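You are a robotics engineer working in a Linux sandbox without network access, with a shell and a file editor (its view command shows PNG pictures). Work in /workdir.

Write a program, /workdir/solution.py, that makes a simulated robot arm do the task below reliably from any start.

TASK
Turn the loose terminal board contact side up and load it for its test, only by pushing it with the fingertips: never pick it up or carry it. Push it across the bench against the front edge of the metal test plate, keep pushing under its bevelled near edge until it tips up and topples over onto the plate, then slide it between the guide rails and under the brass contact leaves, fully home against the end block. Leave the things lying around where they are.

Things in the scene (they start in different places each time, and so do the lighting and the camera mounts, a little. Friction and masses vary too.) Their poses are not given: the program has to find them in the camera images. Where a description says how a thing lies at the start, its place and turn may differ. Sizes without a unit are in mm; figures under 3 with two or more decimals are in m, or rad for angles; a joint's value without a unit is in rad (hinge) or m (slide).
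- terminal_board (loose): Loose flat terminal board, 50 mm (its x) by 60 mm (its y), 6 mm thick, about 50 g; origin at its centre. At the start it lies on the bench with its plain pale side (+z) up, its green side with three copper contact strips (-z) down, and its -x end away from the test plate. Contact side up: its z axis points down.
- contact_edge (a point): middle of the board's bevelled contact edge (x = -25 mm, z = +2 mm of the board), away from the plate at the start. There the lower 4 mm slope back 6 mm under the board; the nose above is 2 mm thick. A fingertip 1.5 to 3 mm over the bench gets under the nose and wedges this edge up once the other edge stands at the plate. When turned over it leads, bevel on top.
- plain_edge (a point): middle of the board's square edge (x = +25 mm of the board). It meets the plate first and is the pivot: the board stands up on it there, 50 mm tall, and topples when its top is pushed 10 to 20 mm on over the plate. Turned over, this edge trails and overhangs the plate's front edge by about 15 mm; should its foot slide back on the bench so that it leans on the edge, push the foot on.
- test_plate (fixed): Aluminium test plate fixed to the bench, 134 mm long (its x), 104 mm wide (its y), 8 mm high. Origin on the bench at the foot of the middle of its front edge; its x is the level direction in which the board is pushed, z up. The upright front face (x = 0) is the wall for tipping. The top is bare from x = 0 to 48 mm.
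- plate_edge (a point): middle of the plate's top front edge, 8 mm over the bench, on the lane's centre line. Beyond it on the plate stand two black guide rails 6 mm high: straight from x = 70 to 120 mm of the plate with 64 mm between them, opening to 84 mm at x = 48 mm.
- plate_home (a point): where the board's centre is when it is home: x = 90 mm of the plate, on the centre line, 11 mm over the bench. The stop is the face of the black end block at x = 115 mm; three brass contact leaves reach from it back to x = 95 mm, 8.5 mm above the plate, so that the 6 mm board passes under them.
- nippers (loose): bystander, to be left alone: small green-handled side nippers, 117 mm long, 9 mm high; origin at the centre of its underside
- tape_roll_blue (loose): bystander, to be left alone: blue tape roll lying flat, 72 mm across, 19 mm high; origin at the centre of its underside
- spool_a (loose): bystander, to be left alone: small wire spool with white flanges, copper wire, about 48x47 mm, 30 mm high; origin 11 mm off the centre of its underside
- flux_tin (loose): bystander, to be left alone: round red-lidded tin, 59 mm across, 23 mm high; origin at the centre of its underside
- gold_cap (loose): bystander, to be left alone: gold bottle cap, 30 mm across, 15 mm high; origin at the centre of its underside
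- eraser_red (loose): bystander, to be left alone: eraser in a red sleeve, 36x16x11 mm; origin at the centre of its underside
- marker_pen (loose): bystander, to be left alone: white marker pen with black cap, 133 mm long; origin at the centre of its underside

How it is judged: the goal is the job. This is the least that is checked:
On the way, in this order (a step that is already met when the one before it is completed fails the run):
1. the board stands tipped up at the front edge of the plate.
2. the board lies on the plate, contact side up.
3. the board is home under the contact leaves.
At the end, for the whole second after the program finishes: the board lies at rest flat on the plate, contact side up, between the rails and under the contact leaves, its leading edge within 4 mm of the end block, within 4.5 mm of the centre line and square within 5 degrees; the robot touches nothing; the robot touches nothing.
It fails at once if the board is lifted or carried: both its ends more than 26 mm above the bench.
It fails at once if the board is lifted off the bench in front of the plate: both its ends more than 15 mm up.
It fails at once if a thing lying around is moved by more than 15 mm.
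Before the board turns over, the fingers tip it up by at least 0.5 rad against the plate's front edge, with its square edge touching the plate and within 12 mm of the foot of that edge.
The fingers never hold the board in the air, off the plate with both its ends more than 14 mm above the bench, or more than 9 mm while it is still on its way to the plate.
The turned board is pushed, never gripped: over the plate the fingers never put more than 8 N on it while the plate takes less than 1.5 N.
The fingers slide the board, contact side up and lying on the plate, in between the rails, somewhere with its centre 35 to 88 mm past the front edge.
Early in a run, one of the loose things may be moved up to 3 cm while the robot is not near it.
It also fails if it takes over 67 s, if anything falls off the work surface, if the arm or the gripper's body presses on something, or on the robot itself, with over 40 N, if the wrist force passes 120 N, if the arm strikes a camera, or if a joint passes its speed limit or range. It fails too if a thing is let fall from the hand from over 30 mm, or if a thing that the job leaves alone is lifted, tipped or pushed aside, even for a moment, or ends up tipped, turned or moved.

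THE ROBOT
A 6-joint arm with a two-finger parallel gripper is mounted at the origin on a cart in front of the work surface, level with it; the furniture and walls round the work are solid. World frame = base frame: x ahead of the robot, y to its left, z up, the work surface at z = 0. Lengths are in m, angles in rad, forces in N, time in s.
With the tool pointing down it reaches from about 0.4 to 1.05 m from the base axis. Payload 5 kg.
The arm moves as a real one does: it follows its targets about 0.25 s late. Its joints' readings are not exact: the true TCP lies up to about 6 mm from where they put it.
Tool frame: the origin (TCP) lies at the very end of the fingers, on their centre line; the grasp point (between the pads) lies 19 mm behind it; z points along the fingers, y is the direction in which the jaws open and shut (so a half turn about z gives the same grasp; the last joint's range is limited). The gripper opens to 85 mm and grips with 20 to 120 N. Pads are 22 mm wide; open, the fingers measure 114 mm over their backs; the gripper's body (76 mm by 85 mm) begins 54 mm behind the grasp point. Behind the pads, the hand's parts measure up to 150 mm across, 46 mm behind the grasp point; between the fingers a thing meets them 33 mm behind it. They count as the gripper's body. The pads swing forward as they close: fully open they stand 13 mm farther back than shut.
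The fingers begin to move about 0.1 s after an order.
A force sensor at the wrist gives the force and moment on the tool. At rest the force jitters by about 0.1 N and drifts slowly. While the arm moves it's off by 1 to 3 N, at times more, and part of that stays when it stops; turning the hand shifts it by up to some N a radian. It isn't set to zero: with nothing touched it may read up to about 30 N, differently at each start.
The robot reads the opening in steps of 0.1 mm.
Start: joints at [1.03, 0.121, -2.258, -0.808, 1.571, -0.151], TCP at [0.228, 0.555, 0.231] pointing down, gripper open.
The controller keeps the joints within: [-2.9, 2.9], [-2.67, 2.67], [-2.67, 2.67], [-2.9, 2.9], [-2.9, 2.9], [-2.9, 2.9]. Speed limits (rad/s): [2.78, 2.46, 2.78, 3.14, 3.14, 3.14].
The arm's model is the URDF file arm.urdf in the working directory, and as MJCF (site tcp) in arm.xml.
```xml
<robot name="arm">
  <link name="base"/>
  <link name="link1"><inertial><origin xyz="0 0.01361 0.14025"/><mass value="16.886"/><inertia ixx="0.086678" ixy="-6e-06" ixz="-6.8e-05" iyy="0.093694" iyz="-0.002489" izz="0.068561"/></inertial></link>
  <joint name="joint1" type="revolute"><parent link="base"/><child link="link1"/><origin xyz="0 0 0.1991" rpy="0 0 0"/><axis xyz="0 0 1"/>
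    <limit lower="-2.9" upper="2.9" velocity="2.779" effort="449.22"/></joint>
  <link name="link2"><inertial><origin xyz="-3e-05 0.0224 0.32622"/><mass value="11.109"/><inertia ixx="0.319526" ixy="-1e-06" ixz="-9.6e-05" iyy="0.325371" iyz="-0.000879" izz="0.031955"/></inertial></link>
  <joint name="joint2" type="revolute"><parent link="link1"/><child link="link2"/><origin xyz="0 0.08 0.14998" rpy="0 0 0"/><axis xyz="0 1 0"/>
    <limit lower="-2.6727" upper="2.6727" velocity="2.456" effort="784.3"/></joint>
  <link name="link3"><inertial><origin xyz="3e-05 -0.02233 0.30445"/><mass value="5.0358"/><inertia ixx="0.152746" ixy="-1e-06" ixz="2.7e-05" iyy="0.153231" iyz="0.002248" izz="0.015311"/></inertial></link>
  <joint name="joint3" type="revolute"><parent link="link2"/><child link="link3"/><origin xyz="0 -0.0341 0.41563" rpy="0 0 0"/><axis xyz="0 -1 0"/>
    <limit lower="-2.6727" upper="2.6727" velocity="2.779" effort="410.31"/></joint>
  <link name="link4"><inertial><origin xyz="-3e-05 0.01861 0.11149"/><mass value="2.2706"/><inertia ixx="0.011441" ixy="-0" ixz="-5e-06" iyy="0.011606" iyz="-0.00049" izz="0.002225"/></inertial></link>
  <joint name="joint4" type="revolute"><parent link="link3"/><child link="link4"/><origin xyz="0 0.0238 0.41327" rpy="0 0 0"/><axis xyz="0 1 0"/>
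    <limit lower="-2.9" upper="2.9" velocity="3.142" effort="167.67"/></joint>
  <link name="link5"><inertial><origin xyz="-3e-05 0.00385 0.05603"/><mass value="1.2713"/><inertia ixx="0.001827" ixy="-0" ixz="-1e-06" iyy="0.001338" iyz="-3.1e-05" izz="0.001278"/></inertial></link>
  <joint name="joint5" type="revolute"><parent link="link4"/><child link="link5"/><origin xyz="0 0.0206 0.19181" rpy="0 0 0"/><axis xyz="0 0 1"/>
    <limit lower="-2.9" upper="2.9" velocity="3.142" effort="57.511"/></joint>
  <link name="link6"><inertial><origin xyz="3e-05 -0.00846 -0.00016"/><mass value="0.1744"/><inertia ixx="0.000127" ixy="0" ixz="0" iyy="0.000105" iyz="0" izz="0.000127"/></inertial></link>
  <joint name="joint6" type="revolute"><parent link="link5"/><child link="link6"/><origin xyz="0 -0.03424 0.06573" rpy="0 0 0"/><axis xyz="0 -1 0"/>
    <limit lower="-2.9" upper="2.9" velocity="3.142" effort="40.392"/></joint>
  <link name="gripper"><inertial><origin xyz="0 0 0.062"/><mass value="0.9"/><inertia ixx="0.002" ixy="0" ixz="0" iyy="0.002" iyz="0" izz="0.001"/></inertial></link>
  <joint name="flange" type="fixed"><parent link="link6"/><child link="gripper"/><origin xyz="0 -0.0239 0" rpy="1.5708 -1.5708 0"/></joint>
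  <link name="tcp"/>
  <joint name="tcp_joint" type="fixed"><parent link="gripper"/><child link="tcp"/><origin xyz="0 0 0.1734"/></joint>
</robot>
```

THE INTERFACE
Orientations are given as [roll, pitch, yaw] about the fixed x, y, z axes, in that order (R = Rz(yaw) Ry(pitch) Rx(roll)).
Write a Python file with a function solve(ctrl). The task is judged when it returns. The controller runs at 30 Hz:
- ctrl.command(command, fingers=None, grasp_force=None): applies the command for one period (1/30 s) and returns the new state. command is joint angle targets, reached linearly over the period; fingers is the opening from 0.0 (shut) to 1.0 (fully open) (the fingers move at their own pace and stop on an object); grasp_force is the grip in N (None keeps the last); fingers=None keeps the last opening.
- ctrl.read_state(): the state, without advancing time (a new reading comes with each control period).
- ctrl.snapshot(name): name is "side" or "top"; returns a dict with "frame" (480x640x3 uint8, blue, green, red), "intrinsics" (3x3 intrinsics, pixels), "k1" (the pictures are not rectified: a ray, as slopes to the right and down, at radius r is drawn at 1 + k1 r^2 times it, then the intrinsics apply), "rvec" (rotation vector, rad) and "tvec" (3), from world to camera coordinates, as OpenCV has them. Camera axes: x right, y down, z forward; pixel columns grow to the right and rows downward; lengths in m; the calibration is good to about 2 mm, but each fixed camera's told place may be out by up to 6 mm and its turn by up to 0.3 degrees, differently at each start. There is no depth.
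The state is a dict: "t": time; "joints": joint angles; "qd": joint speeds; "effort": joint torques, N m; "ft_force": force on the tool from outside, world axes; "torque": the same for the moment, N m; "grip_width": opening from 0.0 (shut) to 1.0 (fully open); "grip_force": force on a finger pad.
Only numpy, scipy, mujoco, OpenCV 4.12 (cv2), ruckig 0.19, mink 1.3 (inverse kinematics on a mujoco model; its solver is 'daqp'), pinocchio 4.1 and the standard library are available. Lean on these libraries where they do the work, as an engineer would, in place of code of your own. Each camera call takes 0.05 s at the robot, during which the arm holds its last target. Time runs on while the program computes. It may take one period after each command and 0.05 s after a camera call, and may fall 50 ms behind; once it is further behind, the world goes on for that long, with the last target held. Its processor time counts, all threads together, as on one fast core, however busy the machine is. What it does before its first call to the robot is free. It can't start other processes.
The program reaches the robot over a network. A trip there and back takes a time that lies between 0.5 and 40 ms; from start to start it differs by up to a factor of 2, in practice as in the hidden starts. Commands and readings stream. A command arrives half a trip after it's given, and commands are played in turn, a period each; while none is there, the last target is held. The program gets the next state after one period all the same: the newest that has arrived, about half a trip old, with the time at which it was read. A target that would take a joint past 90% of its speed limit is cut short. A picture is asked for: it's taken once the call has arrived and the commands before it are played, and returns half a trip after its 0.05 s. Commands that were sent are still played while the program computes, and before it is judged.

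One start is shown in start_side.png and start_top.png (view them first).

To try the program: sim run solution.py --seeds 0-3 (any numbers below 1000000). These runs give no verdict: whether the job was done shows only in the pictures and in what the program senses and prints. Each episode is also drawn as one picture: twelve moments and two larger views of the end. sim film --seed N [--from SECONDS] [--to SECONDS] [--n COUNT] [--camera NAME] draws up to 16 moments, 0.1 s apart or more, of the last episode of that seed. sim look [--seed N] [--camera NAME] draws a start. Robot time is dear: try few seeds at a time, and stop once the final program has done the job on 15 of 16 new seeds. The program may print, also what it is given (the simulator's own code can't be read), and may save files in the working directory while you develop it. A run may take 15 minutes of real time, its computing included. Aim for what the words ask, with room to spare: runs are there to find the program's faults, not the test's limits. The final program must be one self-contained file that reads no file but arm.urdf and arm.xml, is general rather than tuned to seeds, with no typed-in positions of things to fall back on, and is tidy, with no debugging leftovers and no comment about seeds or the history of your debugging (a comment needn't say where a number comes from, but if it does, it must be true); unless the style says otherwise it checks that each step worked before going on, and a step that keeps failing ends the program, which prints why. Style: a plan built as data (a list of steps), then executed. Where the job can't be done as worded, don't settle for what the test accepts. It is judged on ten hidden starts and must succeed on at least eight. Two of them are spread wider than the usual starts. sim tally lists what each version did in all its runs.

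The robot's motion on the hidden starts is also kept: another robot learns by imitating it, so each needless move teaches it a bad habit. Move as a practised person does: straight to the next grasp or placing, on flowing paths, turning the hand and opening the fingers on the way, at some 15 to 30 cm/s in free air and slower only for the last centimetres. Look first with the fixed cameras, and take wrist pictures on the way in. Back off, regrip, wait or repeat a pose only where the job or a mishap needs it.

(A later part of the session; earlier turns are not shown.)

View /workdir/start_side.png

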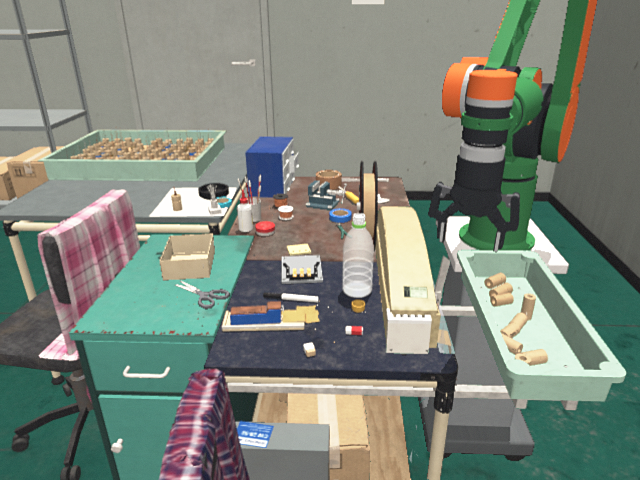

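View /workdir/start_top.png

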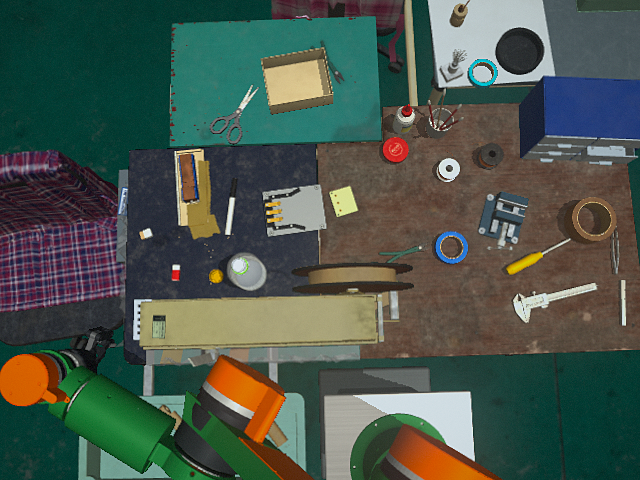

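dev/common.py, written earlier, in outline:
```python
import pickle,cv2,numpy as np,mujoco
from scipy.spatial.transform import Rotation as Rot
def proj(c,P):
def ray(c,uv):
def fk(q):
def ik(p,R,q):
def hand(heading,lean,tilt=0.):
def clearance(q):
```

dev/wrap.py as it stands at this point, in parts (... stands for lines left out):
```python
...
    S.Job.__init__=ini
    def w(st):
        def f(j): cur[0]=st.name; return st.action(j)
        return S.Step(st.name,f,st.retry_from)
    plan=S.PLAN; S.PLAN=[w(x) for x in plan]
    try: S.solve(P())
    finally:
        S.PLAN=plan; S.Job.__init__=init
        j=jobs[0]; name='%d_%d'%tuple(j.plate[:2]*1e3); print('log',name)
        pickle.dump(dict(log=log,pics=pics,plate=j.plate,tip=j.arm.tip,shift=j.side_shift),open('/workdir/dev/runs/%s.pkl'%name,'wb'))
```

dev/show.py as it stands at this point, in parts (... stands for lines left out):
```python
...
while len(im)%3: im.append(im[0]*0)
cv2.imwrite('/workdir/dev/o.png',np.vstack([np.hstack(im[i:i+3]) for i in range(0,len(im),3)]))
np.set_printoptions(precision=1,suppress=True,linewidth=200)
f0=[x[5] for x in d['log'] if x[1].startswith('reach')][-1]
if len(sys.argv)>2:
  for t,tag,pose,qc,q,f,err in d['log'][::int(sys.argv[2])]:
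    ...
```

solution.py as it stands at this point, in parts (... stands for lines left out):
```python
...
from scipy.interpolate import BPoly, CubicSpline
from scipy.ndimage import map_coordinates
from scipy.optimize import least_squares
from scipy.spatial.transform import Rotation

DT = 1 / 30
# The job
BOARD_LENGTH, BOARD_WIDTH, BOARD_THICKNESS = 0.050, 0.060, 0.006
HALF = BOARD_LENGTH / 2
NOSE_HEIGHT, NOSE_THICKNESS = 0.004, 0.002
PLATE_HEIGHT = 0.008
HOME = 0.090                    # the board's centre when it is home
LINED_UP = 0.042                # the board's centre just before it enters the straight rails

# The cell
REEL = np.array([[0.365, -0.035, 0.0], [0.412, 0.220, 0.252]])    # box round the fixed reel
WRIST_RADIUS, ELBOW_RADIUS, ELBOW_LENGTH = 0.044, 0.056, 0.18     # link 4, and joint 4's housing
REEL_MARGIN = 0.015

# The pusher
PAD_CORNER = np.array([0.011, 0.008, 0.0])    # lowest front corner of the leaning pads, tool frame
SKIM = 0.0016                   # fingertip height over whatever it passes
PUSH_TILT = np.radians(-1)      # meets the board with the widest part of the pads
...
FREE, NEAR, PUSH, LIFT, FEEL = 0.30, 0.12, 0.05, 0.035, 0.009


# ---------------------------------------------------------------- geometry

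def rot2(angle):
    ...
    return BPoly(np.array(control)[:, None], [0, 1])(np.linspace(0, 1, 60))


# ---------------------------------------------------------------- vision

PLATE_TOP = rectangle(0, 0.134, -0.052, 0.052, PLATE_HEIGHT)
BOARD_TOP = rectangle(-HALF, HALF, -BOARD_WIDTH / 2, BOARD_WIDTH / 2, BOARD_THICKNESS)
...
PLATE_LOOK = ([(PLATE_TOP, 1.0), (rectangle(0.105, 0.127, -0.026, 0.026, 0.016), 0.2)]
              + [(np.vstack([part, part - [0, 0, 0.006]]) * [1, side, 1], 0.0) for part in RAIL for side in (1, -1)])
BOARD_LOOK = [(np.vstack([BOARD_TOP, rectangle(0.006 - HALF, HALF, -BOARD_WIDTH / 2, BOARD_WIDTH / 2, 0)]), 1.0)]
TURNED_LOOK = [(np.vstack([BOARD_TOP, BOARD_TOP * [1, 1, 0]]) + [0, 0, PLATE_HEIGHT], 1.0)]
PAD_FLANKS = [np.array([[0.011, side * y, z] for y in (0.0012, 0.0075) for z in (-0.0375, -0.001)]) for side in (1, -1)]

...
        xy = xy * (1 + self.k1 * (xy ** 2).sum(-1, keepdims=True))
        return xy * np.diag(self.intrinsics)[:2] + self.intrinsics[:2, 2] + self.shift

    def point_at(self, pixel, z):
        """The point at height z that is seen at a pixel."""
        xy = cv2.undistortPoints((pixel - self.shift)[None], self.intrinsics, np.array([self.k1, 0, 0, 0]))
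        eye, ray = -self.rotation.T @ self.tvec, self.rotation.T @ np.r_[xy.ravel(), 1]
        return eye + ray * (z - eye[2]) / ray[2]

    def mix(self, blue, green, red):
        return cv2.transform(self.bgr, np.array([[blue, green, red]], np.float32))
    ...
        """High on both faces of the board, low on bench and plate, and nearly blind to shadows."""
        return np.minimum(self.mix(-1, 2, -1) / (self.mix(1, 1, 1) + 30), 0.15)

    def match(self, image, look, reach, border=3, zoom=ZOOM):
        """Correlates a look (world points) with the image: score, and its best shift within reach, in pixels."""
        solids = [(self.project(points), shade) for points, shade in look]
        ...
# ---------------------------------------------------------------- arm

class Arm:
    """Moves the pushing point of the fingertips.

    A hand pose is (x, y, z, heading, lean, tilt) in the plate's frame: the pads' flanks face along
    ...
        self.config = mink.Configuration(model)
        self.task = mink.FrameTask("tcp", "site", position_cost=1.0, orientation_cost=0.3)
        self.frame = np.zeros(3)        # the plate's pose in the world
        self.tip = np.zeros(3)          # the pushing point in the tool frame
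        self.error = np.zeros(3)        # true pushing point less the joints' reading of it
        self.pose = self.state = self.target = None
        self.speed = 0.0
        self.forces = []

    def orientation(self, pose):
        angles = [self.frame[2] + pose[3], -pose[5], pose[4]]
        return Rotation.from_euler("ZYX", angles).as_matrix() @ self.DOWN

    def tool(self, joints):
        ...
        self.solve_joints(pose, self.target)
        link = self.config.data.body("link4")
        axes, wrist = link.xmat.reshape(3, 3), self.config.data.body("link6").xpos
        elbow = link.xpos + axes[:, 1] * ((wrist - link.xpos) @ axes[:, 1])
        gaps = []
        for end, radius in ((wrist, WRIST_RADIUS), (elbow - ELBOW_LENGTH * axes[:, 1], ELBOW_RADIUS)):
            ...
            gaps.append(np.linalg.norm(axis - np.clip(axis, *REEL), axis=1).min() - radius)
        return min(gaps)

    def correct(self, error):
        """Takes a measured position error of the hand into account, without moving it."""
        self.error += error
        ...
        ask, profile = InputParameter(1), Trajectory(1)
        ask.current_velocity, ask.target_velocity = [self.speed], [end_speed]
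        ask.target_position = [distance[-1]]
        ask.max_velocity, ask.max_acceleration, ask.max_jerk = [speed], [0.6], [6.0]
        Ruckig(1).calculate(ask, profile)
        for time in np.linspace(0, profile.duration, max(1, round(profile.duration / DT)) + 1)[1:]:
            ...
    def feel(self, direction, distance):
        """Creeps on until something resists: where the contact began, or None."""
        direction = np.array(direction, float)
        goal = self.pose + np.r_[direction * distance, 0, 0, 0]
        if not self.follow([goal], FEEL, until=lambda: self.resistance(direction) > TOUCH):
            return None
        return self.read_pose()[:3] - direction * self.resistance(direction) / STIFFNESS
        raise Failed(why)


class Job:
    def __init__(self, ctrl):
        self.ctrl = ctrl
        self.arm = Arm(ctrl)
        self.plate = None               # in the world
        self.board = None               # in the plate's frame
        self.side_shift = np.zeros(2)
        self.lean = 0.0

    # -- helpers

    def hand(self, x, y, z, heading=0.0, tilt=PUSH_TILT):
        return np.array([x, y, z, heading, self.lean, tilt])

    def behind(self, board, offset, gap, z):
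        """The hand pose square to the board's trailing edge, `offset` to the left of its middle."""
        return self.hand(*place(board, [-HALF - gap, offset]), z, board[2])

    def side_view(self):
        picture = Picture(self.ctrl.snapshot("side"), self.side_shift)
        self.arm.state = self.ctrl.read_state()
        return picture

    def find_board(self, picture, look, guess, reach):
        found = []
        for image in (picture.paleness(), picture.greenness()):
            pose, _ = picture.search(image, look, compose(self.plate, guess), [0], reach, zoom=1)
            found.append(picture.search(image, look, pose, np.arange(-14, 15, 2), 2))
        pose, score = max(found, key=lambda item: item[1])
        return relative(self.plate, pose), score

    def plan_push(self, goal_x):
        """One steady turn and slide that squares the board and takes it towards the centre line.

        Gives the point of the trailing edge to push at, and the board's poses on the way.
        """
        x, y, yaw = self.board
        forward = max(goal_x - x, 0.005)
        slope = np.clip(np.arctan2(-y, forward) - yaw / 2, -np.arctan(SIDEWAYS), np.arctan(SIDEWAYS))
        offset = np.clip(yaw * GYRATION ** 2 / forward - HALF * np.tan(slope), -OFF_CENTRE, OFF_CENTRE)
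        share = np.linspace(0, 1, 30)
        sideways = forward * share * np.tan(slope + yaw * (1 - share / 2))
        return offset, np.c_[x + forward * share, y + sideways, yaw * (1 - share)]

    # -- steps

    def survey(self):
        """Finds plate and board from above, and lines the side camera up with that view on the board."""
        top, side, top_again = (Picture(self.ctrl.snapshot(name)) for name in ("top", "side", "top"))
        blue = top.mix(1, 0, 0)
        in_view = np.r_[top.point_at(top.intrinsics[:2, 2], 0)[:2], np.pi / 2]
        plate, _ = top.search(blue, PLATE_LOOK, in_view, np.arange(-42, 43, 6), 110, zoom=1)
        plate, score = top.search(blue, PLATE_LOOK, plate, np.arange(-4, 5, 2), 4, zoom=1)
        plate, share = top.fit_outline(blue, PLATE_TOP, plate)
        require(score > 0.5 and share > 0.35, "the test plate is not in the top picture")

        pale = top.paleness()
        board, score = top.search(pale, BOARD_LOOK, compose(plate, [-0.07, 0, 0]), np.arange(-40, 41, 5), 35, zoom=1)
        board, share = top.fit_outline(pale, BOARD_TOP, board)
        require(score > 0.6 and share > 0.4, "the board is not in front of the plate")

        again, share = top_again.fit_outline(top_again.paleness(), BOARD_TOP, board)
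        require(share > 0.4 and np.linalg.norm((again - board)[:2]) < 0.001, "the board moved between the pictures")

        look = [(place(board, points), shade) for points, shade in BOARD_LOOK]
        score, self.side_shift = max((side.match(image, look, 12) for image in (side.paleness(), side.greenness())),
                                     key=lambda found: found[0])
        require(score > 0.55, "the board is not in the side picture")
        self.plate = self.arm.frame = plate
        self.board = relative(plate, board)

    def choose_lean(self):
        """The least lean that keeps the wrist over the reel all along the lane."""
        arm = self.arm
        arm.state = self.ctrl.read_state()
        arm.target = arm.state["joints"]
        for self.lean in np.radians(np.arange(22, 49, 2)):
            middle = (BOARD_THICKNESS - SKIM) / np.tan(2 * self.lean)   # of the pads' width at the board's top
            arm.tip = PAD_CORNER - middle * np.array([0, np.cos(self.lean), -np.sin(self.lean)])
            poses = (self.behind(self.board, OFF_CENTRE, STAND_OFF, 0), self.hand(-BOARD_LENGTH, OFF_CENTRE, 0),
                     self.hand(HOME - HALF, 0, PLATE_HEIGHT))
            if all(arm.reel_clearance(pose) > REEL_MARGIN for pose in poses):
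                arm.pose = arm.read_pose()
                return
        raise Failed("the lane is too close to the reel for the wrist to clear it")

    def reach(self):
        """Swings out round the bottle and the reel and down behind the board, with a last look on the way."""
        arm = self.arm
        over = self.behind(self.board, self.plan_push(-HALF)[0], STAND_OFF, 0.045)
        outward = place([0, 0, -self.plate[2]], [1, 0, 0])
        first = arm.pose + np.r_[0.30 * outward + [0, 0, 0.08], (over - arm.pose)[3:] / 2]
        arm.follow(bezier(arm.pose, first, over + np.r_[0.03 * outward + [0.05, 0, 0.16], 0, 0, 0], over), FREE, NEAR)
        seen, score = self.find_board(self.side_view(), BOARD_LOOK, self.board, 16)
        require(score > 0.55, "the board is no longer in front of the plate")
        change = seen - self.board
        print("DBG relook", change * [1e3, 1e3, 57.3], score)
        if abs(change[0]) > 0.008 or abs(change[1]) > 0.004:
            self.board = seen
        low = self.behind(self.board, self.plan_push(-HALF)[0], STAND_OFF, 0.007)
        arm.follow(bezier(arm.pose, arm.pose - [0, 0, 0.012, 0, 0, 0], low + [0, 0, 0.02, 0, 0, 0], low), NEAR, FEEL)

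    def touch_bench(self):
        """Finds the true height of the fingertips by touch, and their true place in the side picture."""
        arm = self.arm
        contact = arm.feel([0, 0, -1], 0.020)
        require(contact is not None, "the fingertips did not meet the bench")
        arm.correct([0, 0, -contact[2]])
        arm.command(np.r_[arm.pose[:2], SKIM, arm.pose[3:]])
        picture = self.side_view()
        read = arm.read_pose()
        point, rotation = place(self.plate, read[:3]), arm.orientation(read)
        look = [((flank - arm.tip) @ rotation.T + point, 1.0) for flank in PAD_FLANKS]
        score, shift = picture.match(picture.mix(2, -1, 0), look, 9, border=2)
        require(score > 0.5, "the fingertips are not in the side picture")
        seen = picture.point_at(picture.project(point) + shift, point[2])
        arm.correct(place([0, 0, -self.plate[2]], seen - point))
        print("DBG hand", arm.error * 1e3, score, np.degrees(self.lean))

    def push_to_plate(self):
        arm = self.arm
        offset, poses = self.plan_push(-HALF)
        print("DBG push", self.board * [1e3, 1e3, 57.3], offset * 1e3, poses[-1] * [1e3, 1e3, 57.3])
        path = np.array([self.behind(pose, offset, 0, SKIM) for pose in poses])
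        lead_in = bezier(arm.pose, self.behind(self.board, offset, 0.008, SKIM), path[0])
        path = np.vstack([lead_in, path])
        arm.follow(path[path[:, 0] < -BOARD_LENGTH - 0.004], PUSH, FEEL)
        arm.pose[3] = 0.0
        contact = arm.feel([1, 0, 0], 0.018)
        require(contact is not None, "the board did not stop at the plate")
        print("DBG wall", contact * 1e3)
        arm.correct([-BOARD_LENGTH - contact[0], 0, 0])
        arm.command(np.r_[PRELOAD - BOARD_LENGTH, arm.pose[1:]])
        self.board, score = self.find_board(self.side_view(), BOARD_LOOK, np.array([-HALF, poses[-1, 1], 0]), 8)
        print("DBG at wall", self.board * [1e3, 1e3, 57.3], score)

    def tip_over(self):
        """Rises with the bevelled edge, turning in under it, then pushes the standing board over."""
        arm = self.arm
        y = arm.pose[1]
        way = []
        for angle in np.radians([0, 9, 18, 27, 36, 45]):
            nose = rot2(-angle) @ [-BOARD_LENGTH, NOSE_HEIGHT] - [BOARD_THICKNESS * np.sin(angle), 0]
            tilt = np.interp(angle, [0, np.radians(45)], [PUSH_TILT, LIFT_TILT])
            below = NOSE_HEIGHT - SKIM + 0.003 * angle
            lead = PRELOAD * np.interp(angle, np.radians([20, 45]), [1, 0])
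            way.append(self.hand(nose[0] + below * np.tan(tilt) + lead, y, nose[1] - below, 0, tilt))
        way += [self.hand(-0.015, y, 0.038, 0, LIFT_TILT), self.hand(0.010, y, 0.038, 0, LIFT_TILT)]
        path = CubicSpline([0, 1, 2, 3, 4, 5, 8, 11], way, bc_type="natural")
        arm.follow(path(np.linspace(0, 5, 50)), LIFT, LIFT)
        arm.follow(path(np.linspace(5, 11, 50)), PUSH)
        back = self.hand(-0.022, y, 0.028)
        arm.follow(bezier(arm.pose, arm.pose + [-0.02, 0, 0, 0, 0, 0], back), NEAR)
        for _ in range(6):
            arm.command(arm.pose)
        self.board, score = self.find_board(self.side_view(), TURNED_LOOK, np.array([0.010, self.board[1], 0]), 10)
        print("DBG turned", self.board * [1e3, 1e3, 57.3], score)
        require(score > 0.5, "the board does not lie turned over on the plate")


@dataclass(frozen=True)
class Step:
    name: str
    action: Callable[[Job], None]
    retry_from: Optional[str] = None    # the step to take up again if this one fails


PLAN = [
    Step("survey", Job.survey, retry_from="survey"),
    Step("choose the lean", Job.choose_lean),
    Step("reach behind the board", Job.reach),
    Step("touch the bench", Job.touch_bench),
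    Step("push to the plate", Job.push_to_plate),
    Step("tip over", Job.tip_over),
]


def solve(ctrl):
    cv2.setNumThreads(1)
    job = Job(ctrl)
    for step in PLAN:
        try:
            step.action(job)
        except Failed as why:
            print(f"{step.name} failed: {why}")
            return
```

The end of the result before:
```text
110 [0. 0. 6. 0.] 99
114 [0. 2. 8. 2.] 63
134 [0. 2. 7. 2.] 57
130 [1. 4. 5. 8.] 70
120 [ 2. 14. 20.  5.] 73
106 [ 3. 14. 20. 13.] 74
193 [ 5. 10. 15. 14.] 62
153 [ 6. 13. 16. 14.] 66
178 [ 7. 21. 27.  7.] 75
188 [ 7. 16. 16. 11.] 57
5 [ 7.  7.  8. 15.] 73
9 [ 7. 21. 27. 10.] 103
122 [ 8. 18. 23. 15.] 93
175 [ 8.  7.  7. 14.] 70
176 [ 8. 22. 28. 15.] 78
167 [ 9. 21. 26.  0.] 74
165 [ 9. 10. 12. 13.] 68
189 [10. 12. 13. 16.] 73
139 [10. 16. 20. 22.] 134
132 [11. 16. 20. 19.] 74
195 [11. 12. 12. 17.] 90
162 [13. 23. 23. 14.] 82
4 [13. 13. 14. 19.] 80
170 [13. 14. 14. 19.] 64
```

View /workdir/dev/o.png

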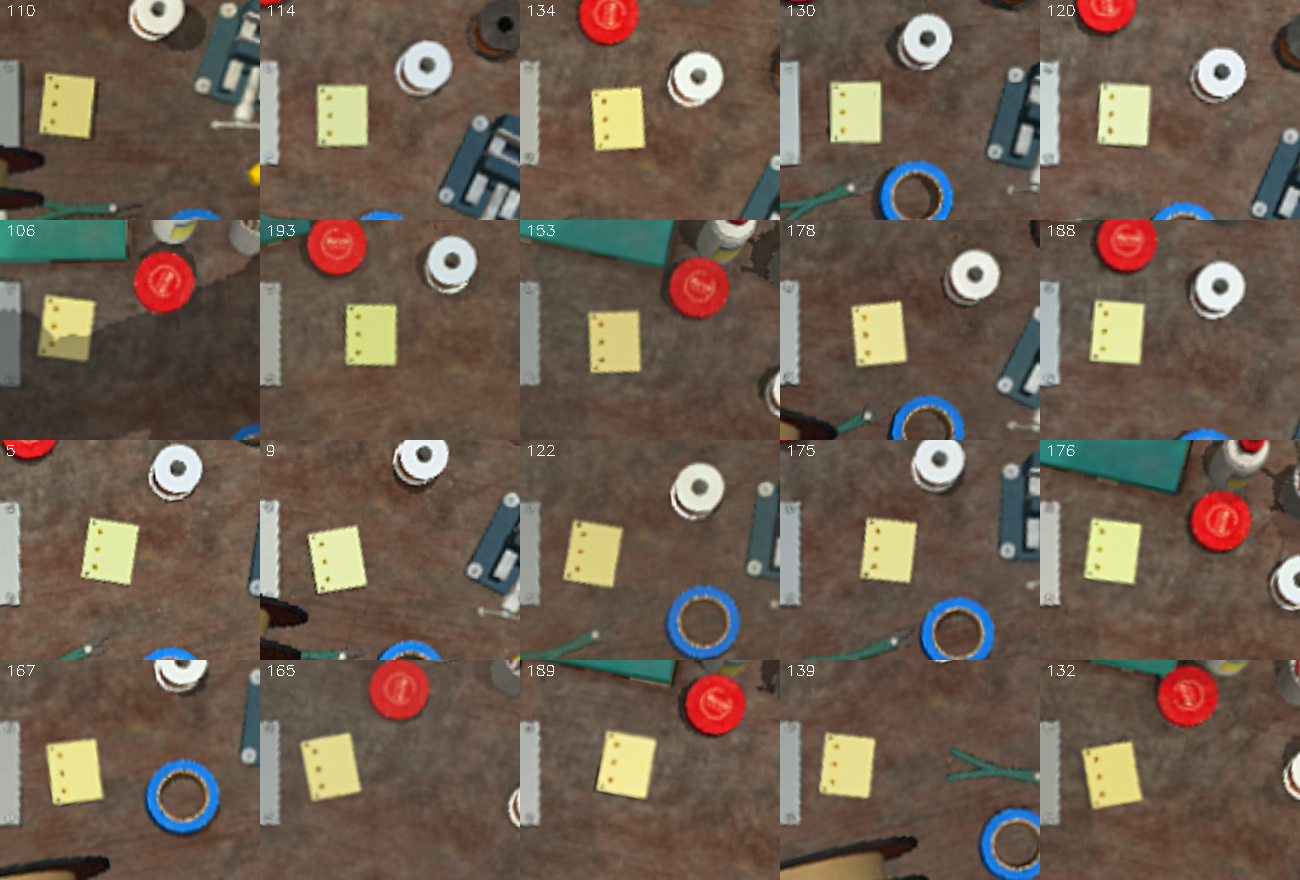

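```bash
cd /workdir/dev; cat > probe2.py <<'E'
import sys; sys.path.insert(0,'/workdir/dev')
from common import *
def solve(ctrl):
    st=ctrl.read_state(); q=st['joints'].copy(); F=[]
    def cmd(t):
        nonlocal q,st
        q=t; st=ctrl.command(q,fingers=0.); F.append(st['ft_force'])
    R=hand(np.pi/2,np.radians(25))
    def go(p,T,w=10):
        t=ik(np.array(p),R,q); n=int(T*30); a=q.copy()
        for i in range(1,n+1):
            s=i/n; s=s**3*(10-15*s+6*s*s); cmd(a+(t-a)*s)
        for i in range(w): cmd(q)
    def down(dist,v):
        p=fk(q)[0]; f0=st['ft_force'].copy()
        for i in range(int(dist/v*30)+10):
            if i<dist/v*30: p[2]-=v/30
            cmd(ik(p,R,q))
            if np.linalg.norm(st['ft_force']-f0)>3: print('touch',fk(st['joints'])[0],st['ft_force']-f0); return
        print('no touch',p)
    for y,d in ((.185,.06),(.093,.03),(0.,.06)):
        go([.395,y,.30],2. if y>.1 else 1.,0); go([.395,y,.265],.8); down(d,.012); go([.395,y,.30],.6,0)
E
cd ..; sim run dev/probe2.py --seeds 0
```

```text
seed 0: ran (20.47 s)
  peaks (forces smoothed over 0.04 s; joint_speed as a share of its limit): {'wrist_N': 31.65, 'joint_speed': 0.36}
  printed:
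    touch [0.39504783 0.18500373 0.21960723] [-0.4335474   0.02086533  4.42665542]
    touch [0.39509759 0.09299835 0.25205118] [-0.73069002  0.36819509  7.17500928]
    touch [ 3.95079630e-01 -1.41534045e-05  2.12829116e-01] [-0.06735332  0.18631617  4.5435084 ]
seed 0 drawn, picture: /workdir/pics/film_17_0.png
1 run
```

```bash
cd /workdir; python3 - <<'E'
s=open('solution.py').read()
def rep(a,b):
    global s
    assert a in s,a
    s=s.replace(a,b)
rep('''from scipy.spatial.transform''','''from scipy.spatial.distance import cdist
from scipy.spatial.transform''')
rep("NOSE_HEIGHT, NOSE_THICKNESS = 0.004, 0.002","NOSE_HEIGHT = 0.004")
a=s.index('# The cell'); b=s.index('# ---------------------------------------------------------------- geometry')
s=s[:a]+'''# Keeping clear
REEL_CENTRE, REEL_RADIUS, REEL_HALF_WIDTH = np.array([0.389, 0.095, 0.125]), 0.127, 0.024   # fixed; axis along x
WRIST_RADIUS, HOUSING_RADIUS, HOUSING_LENGTH = 0.046, 0.056, 0.18       # link 4, and joint 4's housing
REEL_MARGIN, THING_MARGIN = 0.014, 0.012
BLIND = 0.011                   # how far off the hand may be until it has been seen and has touched down
HAND_PROFILE = [(0.008, 0.0), (0.014, 0.011), (0.015, 0.038), (0.030, 0.047), (0.067, 0.092), (0.045, 0.12)]
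HAND_OUTLINE = np.array([(x, side * y, -back) for a, b in zip(HAND_PROFILE, HAND_PROFILE[1:])
                         for y, back in np.linspace(a, b, 5) for side in (1, -1) for x in (-0.010, 0.010)])

# The pusher
PAD_CORNER = np.array([0.011, 0.008, 0.0])    # lowest front corner of the leaning pads, tool frame
SKIM = 0.0016                   # fingertip height over whatever it passes
PUSH_TILT = np.radians(-1)      # meets the board with the widest part of the pads
LIFT_TILT = np.radians(15)      # turns the fingertip in under the rising edge
GAP = 0.008                     # comes down this far behind the board
GYRATION = 0.022                # effective friction radius of the sliding board
PRELOAD = 0.0014                # the target leads by this much to keep the board pressed to the plate
STIFFNESS = 22e3                # N/m between the joints' reading of the fingertip and a contact
TOUCH, JAM = 3.0, 7.0           # N

# Speeds, m/s
FREE, NEAR, PUSH, LIFT, SETTLE, FEEL = 0.30, 0.15, 0.055, 0.035, 0.025, 0.009


'''+s[b:]
rep('''# ---------------------------------------------------------------- vision
''','''def moved(pose, x=0.0, y=0.0, z=0.0):
    return pose + np.array([x, y, z, 0, 0, 0])


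def plan_push(board, goal_x, steepest):
    """One steady turn and slide that squares the board and takes it towards the centre line.

    `steepest` limits the slope of the slide. Gives the offset from the middle of the trailing edge
    at which a push makes this motion, and the board's poses on the way.
    """
    x, y, yaw = board
    forward = max(goal_x - x, 0.006)
    slope = np.clip(np.arctan2(-y, forward) - yaw / 2, -np.arctan(steepest), np.arctan(steepest))
    offset = np.clip(yaw * GYRATION ** 2 / forward - HALF * np.tan(slope), -0.014, 0.014)
    share = np.linspace(0, 1, 30)
    sideways = forward * share * np.tan(slope + yaw * (1 - share / 2))
    return offset, np.c_[x + forward * share, y + sideways, yaw * (1 - share)]


# ---------------------------------------------------------------- vision
''')
rep('''TURNED_LOOK =''','''AT_PLATE_LOOK = [(rectangle(-HALF, HALF - 0.004, -BOARD_WIDTH / 2, BOARD_WIDTH / 2, BOARD_THICKNESS), 1.0)]
TURNED_LOOK =''')
rep('''    def point_at(self, pixel, z):
        """The point at height z that is seen at a pixel."""
        xy = cv2.undistortPoints((pixel - self.shift)[None], self.intrinsics, np.array([self.k1, 0, 0, 0]))
        eye, ray = -self.rotation.T @ self.tvec, self.rotation.T @ np.r_[xy.ravel(), 1]
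        return eye + ray * (z - eye[2]) / ray[2]
''','''    def point_at(self, pixels, z):
        """The points at height z that are seen at the given pixels."""
        xy = cv2.undistortPoints((pixels - self.shift).reshape(-1, 1, 2), self.intrinsics, np.r_[self.k1, 0, 0, 0])
        rays = cv2.convertPointsToHomogeneous(xy).reshape(pixels.shape[:-1] + (3,)) @ self.rotation
        eye = -self.tvec @ self.rotation
        return eye + rays * (z - eye[2]) / rays[..., 2:]
''')
rep('''    def match(self''','''    def green_share(self, points):
        """The share of the given points that show the green of the contact side."""
        column, row = np.round(self.project(points)).astype(int).T
        _, green, red = self.bgr[row, column].T
        return np.mean(green > 1.3 * red)

    def things(self, around):
        """Points on the tops of the spool, tin, tape roll and nippers, told from the bench by colour."""
        corner = np.maximum(np.round(self.project(around)).astype(int) - 90, 0)
        window = self.bgr[corner[1]:corner[1] + 180, corner[0]:corner[0] + 180]
        blue, green, red = cv2.split(cv2.blur(window, (3, 3)))
        kinds = [((blue > 1.6 * np.median(blue)) & (blue > 0.8 * red) & (red > 0.8 * blue), 0.030),
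                 (red > 2.2 * green + 10, 0.023), (blue > 2 * red + 10, 0.019), (green > 1.3 * red + 5, 0.009)]
        points = [np.empty((0, 3))]
        for mask, height in kinds:
            pixels = np.argwhere(mask[::2, ::2])[:, ::-1] * 2.0 + corner
            if len(pixels):
                points.append(self.point_at(pixels, height))
        return np.vstack(points)

    def match(self''')
rep('''    """Moves the pushing point of the fingertips.''','''    """Moves the lowest front corner of the pads.''')
rep('''        self.tip = np.zeros(3)          # the pushing point in the tool frame
        self.error = np.zeros(3)        # true pushing point less the joints' reading of it
''','''        self.error = np.zeros(3)        # the corner's true place less the joints' reading of it
''')
s=s.replace("self.tip","PAD_CORNER")
rep('''    def orientation(self, pose):
        angles = [self.frame[2] + pose[3], -pose[5], pose[4]]
''','''    def start(self, frame):
        self.frame, self.state = frame, self.ctrl.read_state()
        self.target, self.pose = self.state["joints"], self.read_pose()

    def hand_points(self, pose, points):
        """Where points of the tool frame are, in the world, with the hand at a pose."""
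        return (points - PAD_CORNER) @ self.orientation(pose).T + place(self.frame, pose[:3])

    def orientation(self, pose):
        angles = [self.frame[2] + pose[3], -pose[5], pose[4]]
''')
a=s.index('        elbow = link.xpos'); b=s.index('    def correct(')
s=s[:a]+'''        joint = link.xpos + axes[:, 1] * ((wrist - link.xpos) @ axes[:, 1])
        gaps = []
        for end, radius in ((wrist, WRIST_RADIUS), (joint - HOUSING_LENGTH * axes[:, 1], HOUSING_RADIUS)):
            axis = np.linspace(joint, end, 30) - REEL_CENTRE
            outside = np.c_[np.abs(axis[:, 0]) - REEL_HALF_WIDTH, np.hypot(axis[:, 1], axis[:, 2]) - REEL_RADIUS]
            gaps.append(np.linalg.norm(np.maximum(outside, 0), axis=1).min() - radius)
        return min(gaps)

'''+s[b:]
rep("[speed], [0.6], [6.0]","[speed], [np.clip(3 * speed, 0.2, 0.6)], [5.0]")
rep('''        goal = self.pose + np.r_[direction * distance, 0, 0, 0]
''','''        goal = moved(self.pose, *(direction * distance))
''')
a=s.index('class Job:')
s=s[:a]+'''class Job:
    def __init__(self, ctrl):
        self.ctrl = ctrl
        self.arm = Arm(ctrl)
        self.plate = None               # in the world
        self.board = None               # in the plate's frame
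        self.things = None              # points on the tops of the things lying around, in the world
        self.side_shift = np.zeros(2)
        self.lean, self.start_tilt = 0.0, PUSH_TILT
        self.touch_spot = None          # hand pose on the surface where the fingertips first touch down

    # -- hand poses and paths

    def behind(self, board, offset, gap, z, tilt=PUSH_TILT):
        """The hand square to the board's trailing edge, pushing `offset` to the left of its middle."""
        corner = offset - (BOARD_THICKNESS - SKIM) / np.tan(2 * self.lean)
        return np.r_[place(board, [-HALF - gap, corner]), z, board[2], self.lean, tilt]

    def bench_path(self):
        """Hand poses from just behind the board until it stands at the plate."""
        offset, poses = plan_push(self.board, -HALF, steepest=0.4)
        tilts = np.linspace(self.start_tilt, PUSH_TILT, len(poses))
        return np.array([self.behind(self.board, offset, GAP, SKIM, self.start_tilt)]
                        + [self.behind(pose, offset, 0, SKIM, tilt) for pose, tilt in zip(poses, tilts)])

    def room(self, poses):
        """The least distance from the hand to a thing lying around."""
        hand = np.vstack([self.arm.hand_points(pose, HAND_OUTLINE) for pose in poses])
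        hand = hand[hand[:, 2] < 0.05]
        above = np.maximum(hand[:, 2:] - self.things[:, 2], 0)
        return np.hypot(cdist(hand[:, :2], self.things[:, :2]), above).min(initial=1.0)

    def lean_over_reel(self):
        """Takes the least lean that keeps the wrist link over the reel all along the lane."""
        for self.lean in np.radians(np.arange(22, 49, 2)):
            path = self.bench_path()
            poses = moved(path[0], x=-BLIND), path[-1], self.behind([HOME, 0, 0], 0, 0, PLATE_HEIGHT)
            if all(self.arm.reel_clearance(pose) > REEL_MARGIN for pose in poses):
                return True
        return False

    def come_down_to(self, pose):
        """Down from above in an arch, or level if the fingertips are already low and behind."""
        arm = self.arm
        if arm.pose[2] < pose[2] + SKIM and arm.pose[0] < pose[0]:
            arm.follow(bezier(arm.pose, (arm.pose + pose) / 2, moved(pose, x=-0.003), pose), PUSH, PUSH)
        else:
            top = 0.04 if arm.pose[2] < 0.02 else arm.pose[2]
            arch = bezier(arm.pose, moved(arm.pose, z=top - arm.pose[2]), moved(pose, z=top - pose[2]), pose)
            arm.follow(arch, NEAR, SETTLE)

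    def back_off(self, height):
        arm = self.arm
        arm.follow(bezier(arm.pose, moved(arm.pose, x=-0.012), moved(arm.pose, x=-0.012, z=height)), NEAR)

    # -- looking

    def side_view(self):
        picture = Picture(self.ctrl.snapshot("side"), self.side_shift)
        self.arm.state = self.ctrl.read_state()
        return picture

    def find_board(self, look, guess, reach, turn):
        """The board's pose in a new side picture, within `reach` pixels and `turn` degrees of a guess."""
        picture, found = self.side_view(), []
        for image in (picture.paleness(), picture.greenness()):
            pose, _ = picture.search(image, look, compose(self.plate, guess), [0], reach, zoom=1)
            found.append(picture.search(image, look, pose, np.arange(-turn, turn + 1, 2), 2))
        pose, score = max(found, key=lambda item: item[1])
        face = np.array([(x, y, look[0][0][0, 2]) for x in (-0.018, -0.012) for y in np.linspace(-0.025, 0.025, 15)])
        turned = picture.green_share(place(pose, face)) > 0.25
        print("DBG look", relative(self.plate, pose) * [1e3, 1e3, 57.3], round(score, 2), picture.green_share(place(pose, face)))
        require(score > 0.5 and turned == (look is TURNED_LOOK), "the board is not seen where and how it should lie")
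        return relative(self.plate, pose)

    def check_at_plate(self, y):
        self.board = self.find_board(AT_PLATE_LOOK, np.array([-HALF, y, 0]), 8, 0)
        require(abs(self.board[0] + HALF) < 0.012, "the board is not at the plate")

    # -- steps

    def survey(self):
        """Finds plate and board from above, and lines the side camera up with that view on the board."""
        top, side, top_again = (Picture(self.ctrl.snapshot(name)) for name in ("top", "side", "top"))
        blue = top.mix(1, 0, 0)
        mid_picture = np.r_[top.point_at(top.intrinsics[:2, 2], 0)[:2], np.pi / 2]
        plate, _ = top.search(blue, PLATE_LOOK, mid_picture, np.arange(-42, 43, 6), 110, zoom=1)
        plate, score = top.search(blue, PLATE_LOOK, plate, np.arange(-4, 5, 2), 4, zoom=1)
        plate, share = top.fit_outline(blue, PLATE_TOP, plate)
        require(score > 0.45 and share > 0.3, "the test plate is not in the top picture")

        pale = top.paleness()
        board, score = top.search(pale, BOARD_LOOK, compose(plate, [-0.07, 0, 0]), np.arange(-40, 41, 5), 35, zoom=1)
        board, share = top.fit_outline(pale, BOARD_TOP, board)
        require(score > 0.55 and share > 0.35, "the board is not in front of the plate")
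        again, share = top_again.fit_outline(top_again.paleness(), BOARD_TOP, board)
        require(share > 0.3 and np.linalg.norm((again - board)[:2]) < 0.001, "the board moved between the pictures")

        look = [(place(board, points), shade) for points, shade in BOARD_LOOK]
        matches = [side.match(image, look, 14) for image in (side.paleness(), side.greenness())]
        score, self.side_shift = max(matches, key=lambda found: found[0])
        require(score > 0.5, "the board is not in the side picture")

        things = top.things(np.r_[board[:2], 0])
        along = (things[:, :2] - plate[:2]) @ rot2(plate[2])[:, 0]
        self.things = things[(along < -0.015) & (np.linalg.norm(things[:, :2] - board[:2], axis=1) > 0.048)]
        self.plate, self.board = plate, relative(plate, board)
        self.arm.start(plate)

    def choose_way_in(self):
        """Where things lie close behind the board, the hand tips forward and touches down on the plate."""
        options = []
        for self.start_tilt in (PUSH_TILT, np.radians(-8), np.radians(-15)):
            if self.lean_over_reel():
                room = min(self.room(self.bench_path()[::10]), THING_MARGIN)
                options.append((room, self.start_tilt, self.lean))
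                if room == THING_MARGIN:
                    break
        require(options, "the lane is too close to the reel for the wrist to clear it")
        room, self.start_tilt, self.lean = max(options)
        self.touch_spot = moved(self.bench_path()[0], x=-BLIND, z=-SKIM)
        if self.room([self.touch_spot]) < BLIND:
            self.touch_spot = np.array([0.022, 0, PLATE_HEIGHT, 0, self.lean, PUSH_TILT])
        print("DBG way", round(room * 1e3), np.degrees([self.start_tilt, self.lean]), self.touch_spot[:3] * 1e3)

    def swing_over(self):
        """Out round the bottle and the reel, shutting the fingers and leaning the hand on the way."""
        arm = self.arm
        outward = place([0, 0, -self.plate[2]], [1.0, 0.0])
        over = moved(self.touch_spot, z=0.045)
        first = np.r_[moved(arm.pose, *(0.30 * outward), 0.06)[:3], (arm.pose + over)[3:] / 2]
        arm.follow(bezier(arm.pose, first, moved(over, *(0.03 * outward + [0.05, 0]), 0.15), over), FREE, 0.1)

    def come_down(self):
        """Looks once more on the way down, in case the board has been moved."""
        arm = self.arm
        seen = self.find_board(BOARD_LOOK, self.board, 16, 14)
        changed = np.abs(seen - self.board) > [0.006, 0.003, np.radians(7)]
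        if changed.any():
            self.board = np.r_[seen[:2], seen[2] if changed[2] else self.board[2]]
            self.choose_way_in()
        low = moved(self.touch_spot, z=0.007)
        arm.follow(bezier(arm.pose, moved(arm.pose, z=-0.012), moved(low, z=0.02), low), 0.1, FEEL)

    def touch_down(self):
        """Finds the true height of the fingertips by touch, and their true place in the side picture."""
        arm, surface = self.arm, self.touch_spot[2]
        contact = arm.feel([0, 0, -1], 0.020)
        require(contact is not None, "the fingertips did not touch down")
        arm.correct([0, 0, surface - contact[2]])
        arm.command(moved(arm.pose, z=surface + SKIM - arm.pose[2]))
        picture, read = self.side_view(), arm.read_pose()
        look = [(arm.hand_points(read, flank), 1.0) for flank in PAD_FLANKS]
        score, shift = picture.match(picture.mix(2, -1, 0), look, 9, border=2)
        require(score > 0.4, "the fingertips are not in the side picture")
        corner = place(self.plate, read[:3])
        seen = picture.point_at(picture.project(corner) + shift, corner[2])
        arm.correct(place([0, 0, -self.plate[2]], seen - corner))
        print("DBG hand", arm.error * 1e3, round(score, 2))

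    def push_to_plate(self):
        arm, path = self.arm, self.bench_path()
        print("DBG push", self.board * [1e3, 1e3, 57.3], plan_push(self.board, -HALF, .4)[1][-1] * 1e3)
        self.come_down_to(path[0])
        short = np.searchsorted(path[:, 0], -BOARD_LENGTH - 0.004)
        arm.follow(np.vstack([path[:short], np.r_[-BOARD_LENGTH - 0.004, path[-1, 1:]]]), PUSH, FEEL)
        contact = arm.feel([1, 0, 0], 0.018)
        require(contact is not None, "the board did not stop at the plate")
        print("DBG wall", contact * 1e3)
        arm.correct([-BOARD_LENGTH - contact[0], 0, 0])
        arm.command(np.r_[PRELOAD - BOARD_LENGTH, arm.pose[1:]])
        self.check_at_plate(arm.pose[1])

    def centre_at_plate(self):
        """A board that would miss the mouth of the rails is shoved along the plate's front face."""
        if abs(self.board[1]) > 0.007:
            self.arm.follow([moved(self.arm.pose, y=-self.board[1])], LIFT)
            for _ in range(6):
                self.arm.command(self.arm.pose)
            self.check_at_plate(0)
            require(abs(self.board[1]) < 0.010, "the board is too far off the centre line")

    def tip_over(self):
        """Rises with the bevelled edge, turning in under it, then pushes the standing board over."""
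        arm = self.arm
        y, way = arm.pose[1], []
        for angle in np.radians([0, 9, 18, 27, 36, 45]):
            nose = rot2(-angle) @ [-BOARD_LENGTH, NOSE_HEIGHT] - [BOARD_THICKNESS * np.sin(angle), 0]
            tilt = np.interp(angle, [0, np.radians(45)], [PUSH_TILT, LIFT_TILT])
            below = NOSE_HEIGHT - SKIM + 0.003 * angle
            lead = PRELOAD * np.interp(angle, np.radians([20, 45]), [1, 0])
            way.append([nose[0] + below * np.tan(tilt) + lead, y, nose[1] - below, 0, self.lean, tilt])
        way += [[x, y, 0.038, 0, self.lean, LIFT_TILT] for x in (-0.015, 0.010)]
        path = CubicSpline([0, 1, 2, 3, 4, 5, 8, 11], way, bc_type="natural")
        arm.follow(path(np.linspace(0, 5, 50)), LIFT, LIFT)
        arm.follow(path(np.linspace(5, 11, 50)), PUSH)
        back = self.behind([0.008, self.board[1], 0], 0, GAP, 0.028, LIFT_TILT / 3)
        arm.follow(bezier(arm.pose, moved(back, x=0.005, z=0.010), back), 0.1, PUSH)
        self.board = self.find_board(TURNED_LOOK, np.array([0.008, self.board[1], 0]), 8, 12)

    def slide_home(self):
        """Steers the board between the rails; one that still leans on the plate's edge is pushed by its foot."""
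        arm = self.arm
        leaning = self.board[0] < 0.002
        offset, poses = plan_push(self.board, max(LINED_UP, self.board[0] + 0.01), steepest=0.2)
        path = np.array([self.behind(self.board, offset, GAP, 0)] + [self.behind(pose, offset, 0, 0) for pose in poses])
        path = np.vstack([path[path[:, 0] < HOME - HALF - 0.004], np.r_[HOME - HALF - 0.004, path[-1, 1:]]])
        path[:, 2] = SKIM + (np.interp(path[:, 0], [-HALF, -0.012], [0, PLATE_HEIGHT]) if leaning else PLATE_HEIGHT)
        self.come_down_to(path[0])
        jammed = arm.follow(path, PUSH, FEEL, until=lambda: arm.resistance([1, 0, 0]) > JAM)
        require(not jammed, "the board jammed on its way in")
        contact = arm.feel([1, 0, 0], 0.014)
        print("DBG home", None if contact is None else contact * 1e3)
        require(contact is not None and abs(contact[0] + HALF - HOME) < 0.004, "the board did not stop at the end block")

    def withdraw(self):
        self.back_off(0.05)
        self.board = self.find_board(TURNED_LOOK, np.array([HOME, 0, 0]), 5, 0)
        require(self.board[0] > HOME - 0.02 and abs(self.board[1]) < 0.006, "the board is not seen at home")

    # -- after a mishap

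    def refind_on_bench(self):
        self.back_off(max(0.03 - self.arm.pose[2], 0))
        self.board = self.find_board(BOARD_LOOK, self.board, 16, 20)
        self.board[0] = min(self.board[0], -HALF - 0.004)
        self.start_tilt = PUSH_TILT

    def refind_on_plate(self):
        self.back_off(max(0.03 - self.arm.pose[2], 0))
        self.board = self.find_board(TURNED_LOOK, np.array([HOME / 2, 0, 0]), 14, 20)


@dataclass(frozen=True)
class Step:
    name: str
    action: Callable[[Job], None]                       # raises Failed if it did not work
    retry_from: Optional[str] = None                    # the step to take up again then
    recover: Optional[Callable[[Job], None]] = None     # what to do first


PLAN = [
    Step("survey", Job.survey, "survey"),
    Step("choose the way in", Job.choose_way_in),
    Step("swing over", Job.swing_over),
    Step("come down", Job.come_down, "come down"),
    Step("touch down", Job.touch_down, "touch down"),
    Step("push to the plate", Job.push_to_plate, "push to the plate", Job.refind_on_bench),
    Step("centre at the plate", Job.centre_at_plate, "push to the plate", Job.refind_on_bench),
    Step("tip over", Job.tip_over, "push to the plate", Job.refind_on_bench),
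    Step("slide home", Job.slide_home, "slide home", Job.refind_on_plate),
    Step("withdraw", Job.withdraw, "slide home", Job.refind_on_plate),
]
TRIES = 3


def solve(ctrl):
    cv2.setNumThreads(1)
    job = Job(ctrl)
    names = [step.name for step in PLAN]
    failures = dict.fromkeys(names, 0)
    index = 0
    while index < len(PLAN):
        step = PLAN[index]
        try:
            step.action(job)
            index += 1
        except Failed as why:
            failures[step.name] += 1
            print(f"'{step.name}' failed: {why}")
            try:
                if step.recover:
                    step.recover(job)
                require(step.retry_from and failures[step.name] < TRIES, f"no more tries for '{step.name}'")
            except Failed as end:
                print(f"Giving up: {end}")
                return
            index = names.index(step.retry_from)
    print("The board is home, contact side up.")
'''
open('solution.py','w').write(s)
E
sed -i 's/S.Step(st.name,f,st.retry_from)/S.Step(st.name,f,st.retry_from,st.recover)/; s/tip=j.arm.tip/tip=S.PAD_CORNER/' dev/wrap.py
sed -i "s/startswith('reach')/startswith('come')/" dev/show.py
cd dev; cat > t3.py <<'E'
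import sys,glob,time,io,contextlib; sys.path.insert(0,'..')
from common import *
import solution as S
np.set_printoptions(precision=0,suppress=True,linewidth=200)
shots=pickle.load(open('shots.pkl','rb')); st=pickle.load(open('s0.pkl','rb'))['state']
class C:
    def __init__(s,d): s.d=d; s.Q=[]
    def snapshot(s,n): return s.d
    def read_state(s): return st
    def command(s,q,**k): s.Q.append(q.copy()); return dict(st,joints=q)
tiles=[];np_=0; W=[]
for k,sh in shots.items():
    c=C(sh); j=S.Job(c); t=time.time(); j.survey(); b=io.StringIO()
    with contextlib.redirect_stdout(b): j.choose_way_in()
    t=time.time()-t
    j.swing_over(); m1=m2=m3=1
    for q in c.Q:
        p,R=fk(q); X=D.xpos.copy(); ax=D.xmat[4].reshape(3,3); s=np.linspace(0,1,15)[:,None]
        a=X[4]+ax[:,1]*.0206
        for P,r in ((a+s*ax[:,2]*.2575,.046),(a-s*.18*ax[:,1],.056),(p-R[:,2]*(.07+s*.2),.075),(p-R[:,2]*s*.07,.03)):
            m1=min(m1,np.hypot(np.maximum(0,abs(P[:,0]-.389)-.024),np.maximum(0,np.hypot(P[:,1]-.095,P[:,2]-.125)-.127)).min()-r)
            m2=min(m2,np.hypot(np.maximum(0,np.hypot(P[:,0]-.41,P[:,1]-.315)-.04),np.maximum(0,P[:,2]-.205)).min()-r)
        m3=min(m3,np.linalg.norm(X[4][:2]))
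    W.append((m1*1e3,m2*1e3,m3*1e3,len(c.Q)/3,t*1e3))
    if j.start_tilt<-.1 or j.touch_spot[2]>0:
        print(k,b.getvalue().strip()); np_+=j.touch_spot[2]>0
        p=S.Picture(sh); X,Y=np.meshgrid(np.arange(.02,-.24,-.001),np.arange(-.11,.11,.001)); uv=p.project(S.place(j.plate,np.stack([X,Y,X*0+.02],-1))).astype('f4')
        v=cv2.remap(sh['frame'],uv[...,0],uv[...,1],1); cv2.putText(v,str(k),(5,15),0,.5,(255,255,255))
        for P in j.things: r=S.relative(j.plate,P); cv2.circle(v,(int((.02-r[0])*1e3),int((r[1]+.11)*1e3)),0,(255,0,255) if P[2]>.025 else (0,255,255))
        tiles.append(v)
print(len(shots),np_,np.min(W,0),np.max(W,0))
tiles=(tiles+[tiles[0]*0]*36)[:36]
cv2.imwrite('o.png',np.vstack([np.hstack(tiles[i:i+6]) for i in range(0,36,6)]))
E
python3 t3.py
```

View /workdir/dev/o.png

```text
5 DBG way 12 [-1. 22.] [22.  0.  8.]
9 DBG way 12 [-1. 36.] [22.  0.  8.]
106 DBG way 12 [-1. 22.] [22.  0.  8.]
110 DBG way 10 [-15.  36.] [22.  0.  8.]
114 DBG way 7 [-15.  24.] [22.  0.  8.]
120 DBG way 12 [-1. 22.] [22.  0.  8.]
122 DBG way 12 [-1. 22.] [22.  0.  8.]
130 DBG way 10 [-8. 24.] [22.  0.  8.]
134 DBG way 2 [-15.  26.] [22.  0.  8.]
153 DBG way 12 [-1. 22.] [22.  0.  8.]
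162 DBG way 12 [-1. 26.] [22.  0.  8.]
165 DBG way 12 [-1. 24.] [22.  0.  8.]
167 DBG way 12 [-1. 26.] [22.  0.  8.]
176 DBG way 12 [-1. 22.] [22.  0.  8.]
178 DBG way 12 [-1. 30.] [22.  0.  8.]
188 DBG way 12 [-1. 22.] [22.  0.  8.]
189 DBG way 12 [-1. 22.] [22.  0.  8.]
193 DBG way 12 [-1. 22.] [22.  0.  8.]
112 18 [  2.  -4. 343.  27.  60.] [ 83.  78. 343.  34. 197.]
```

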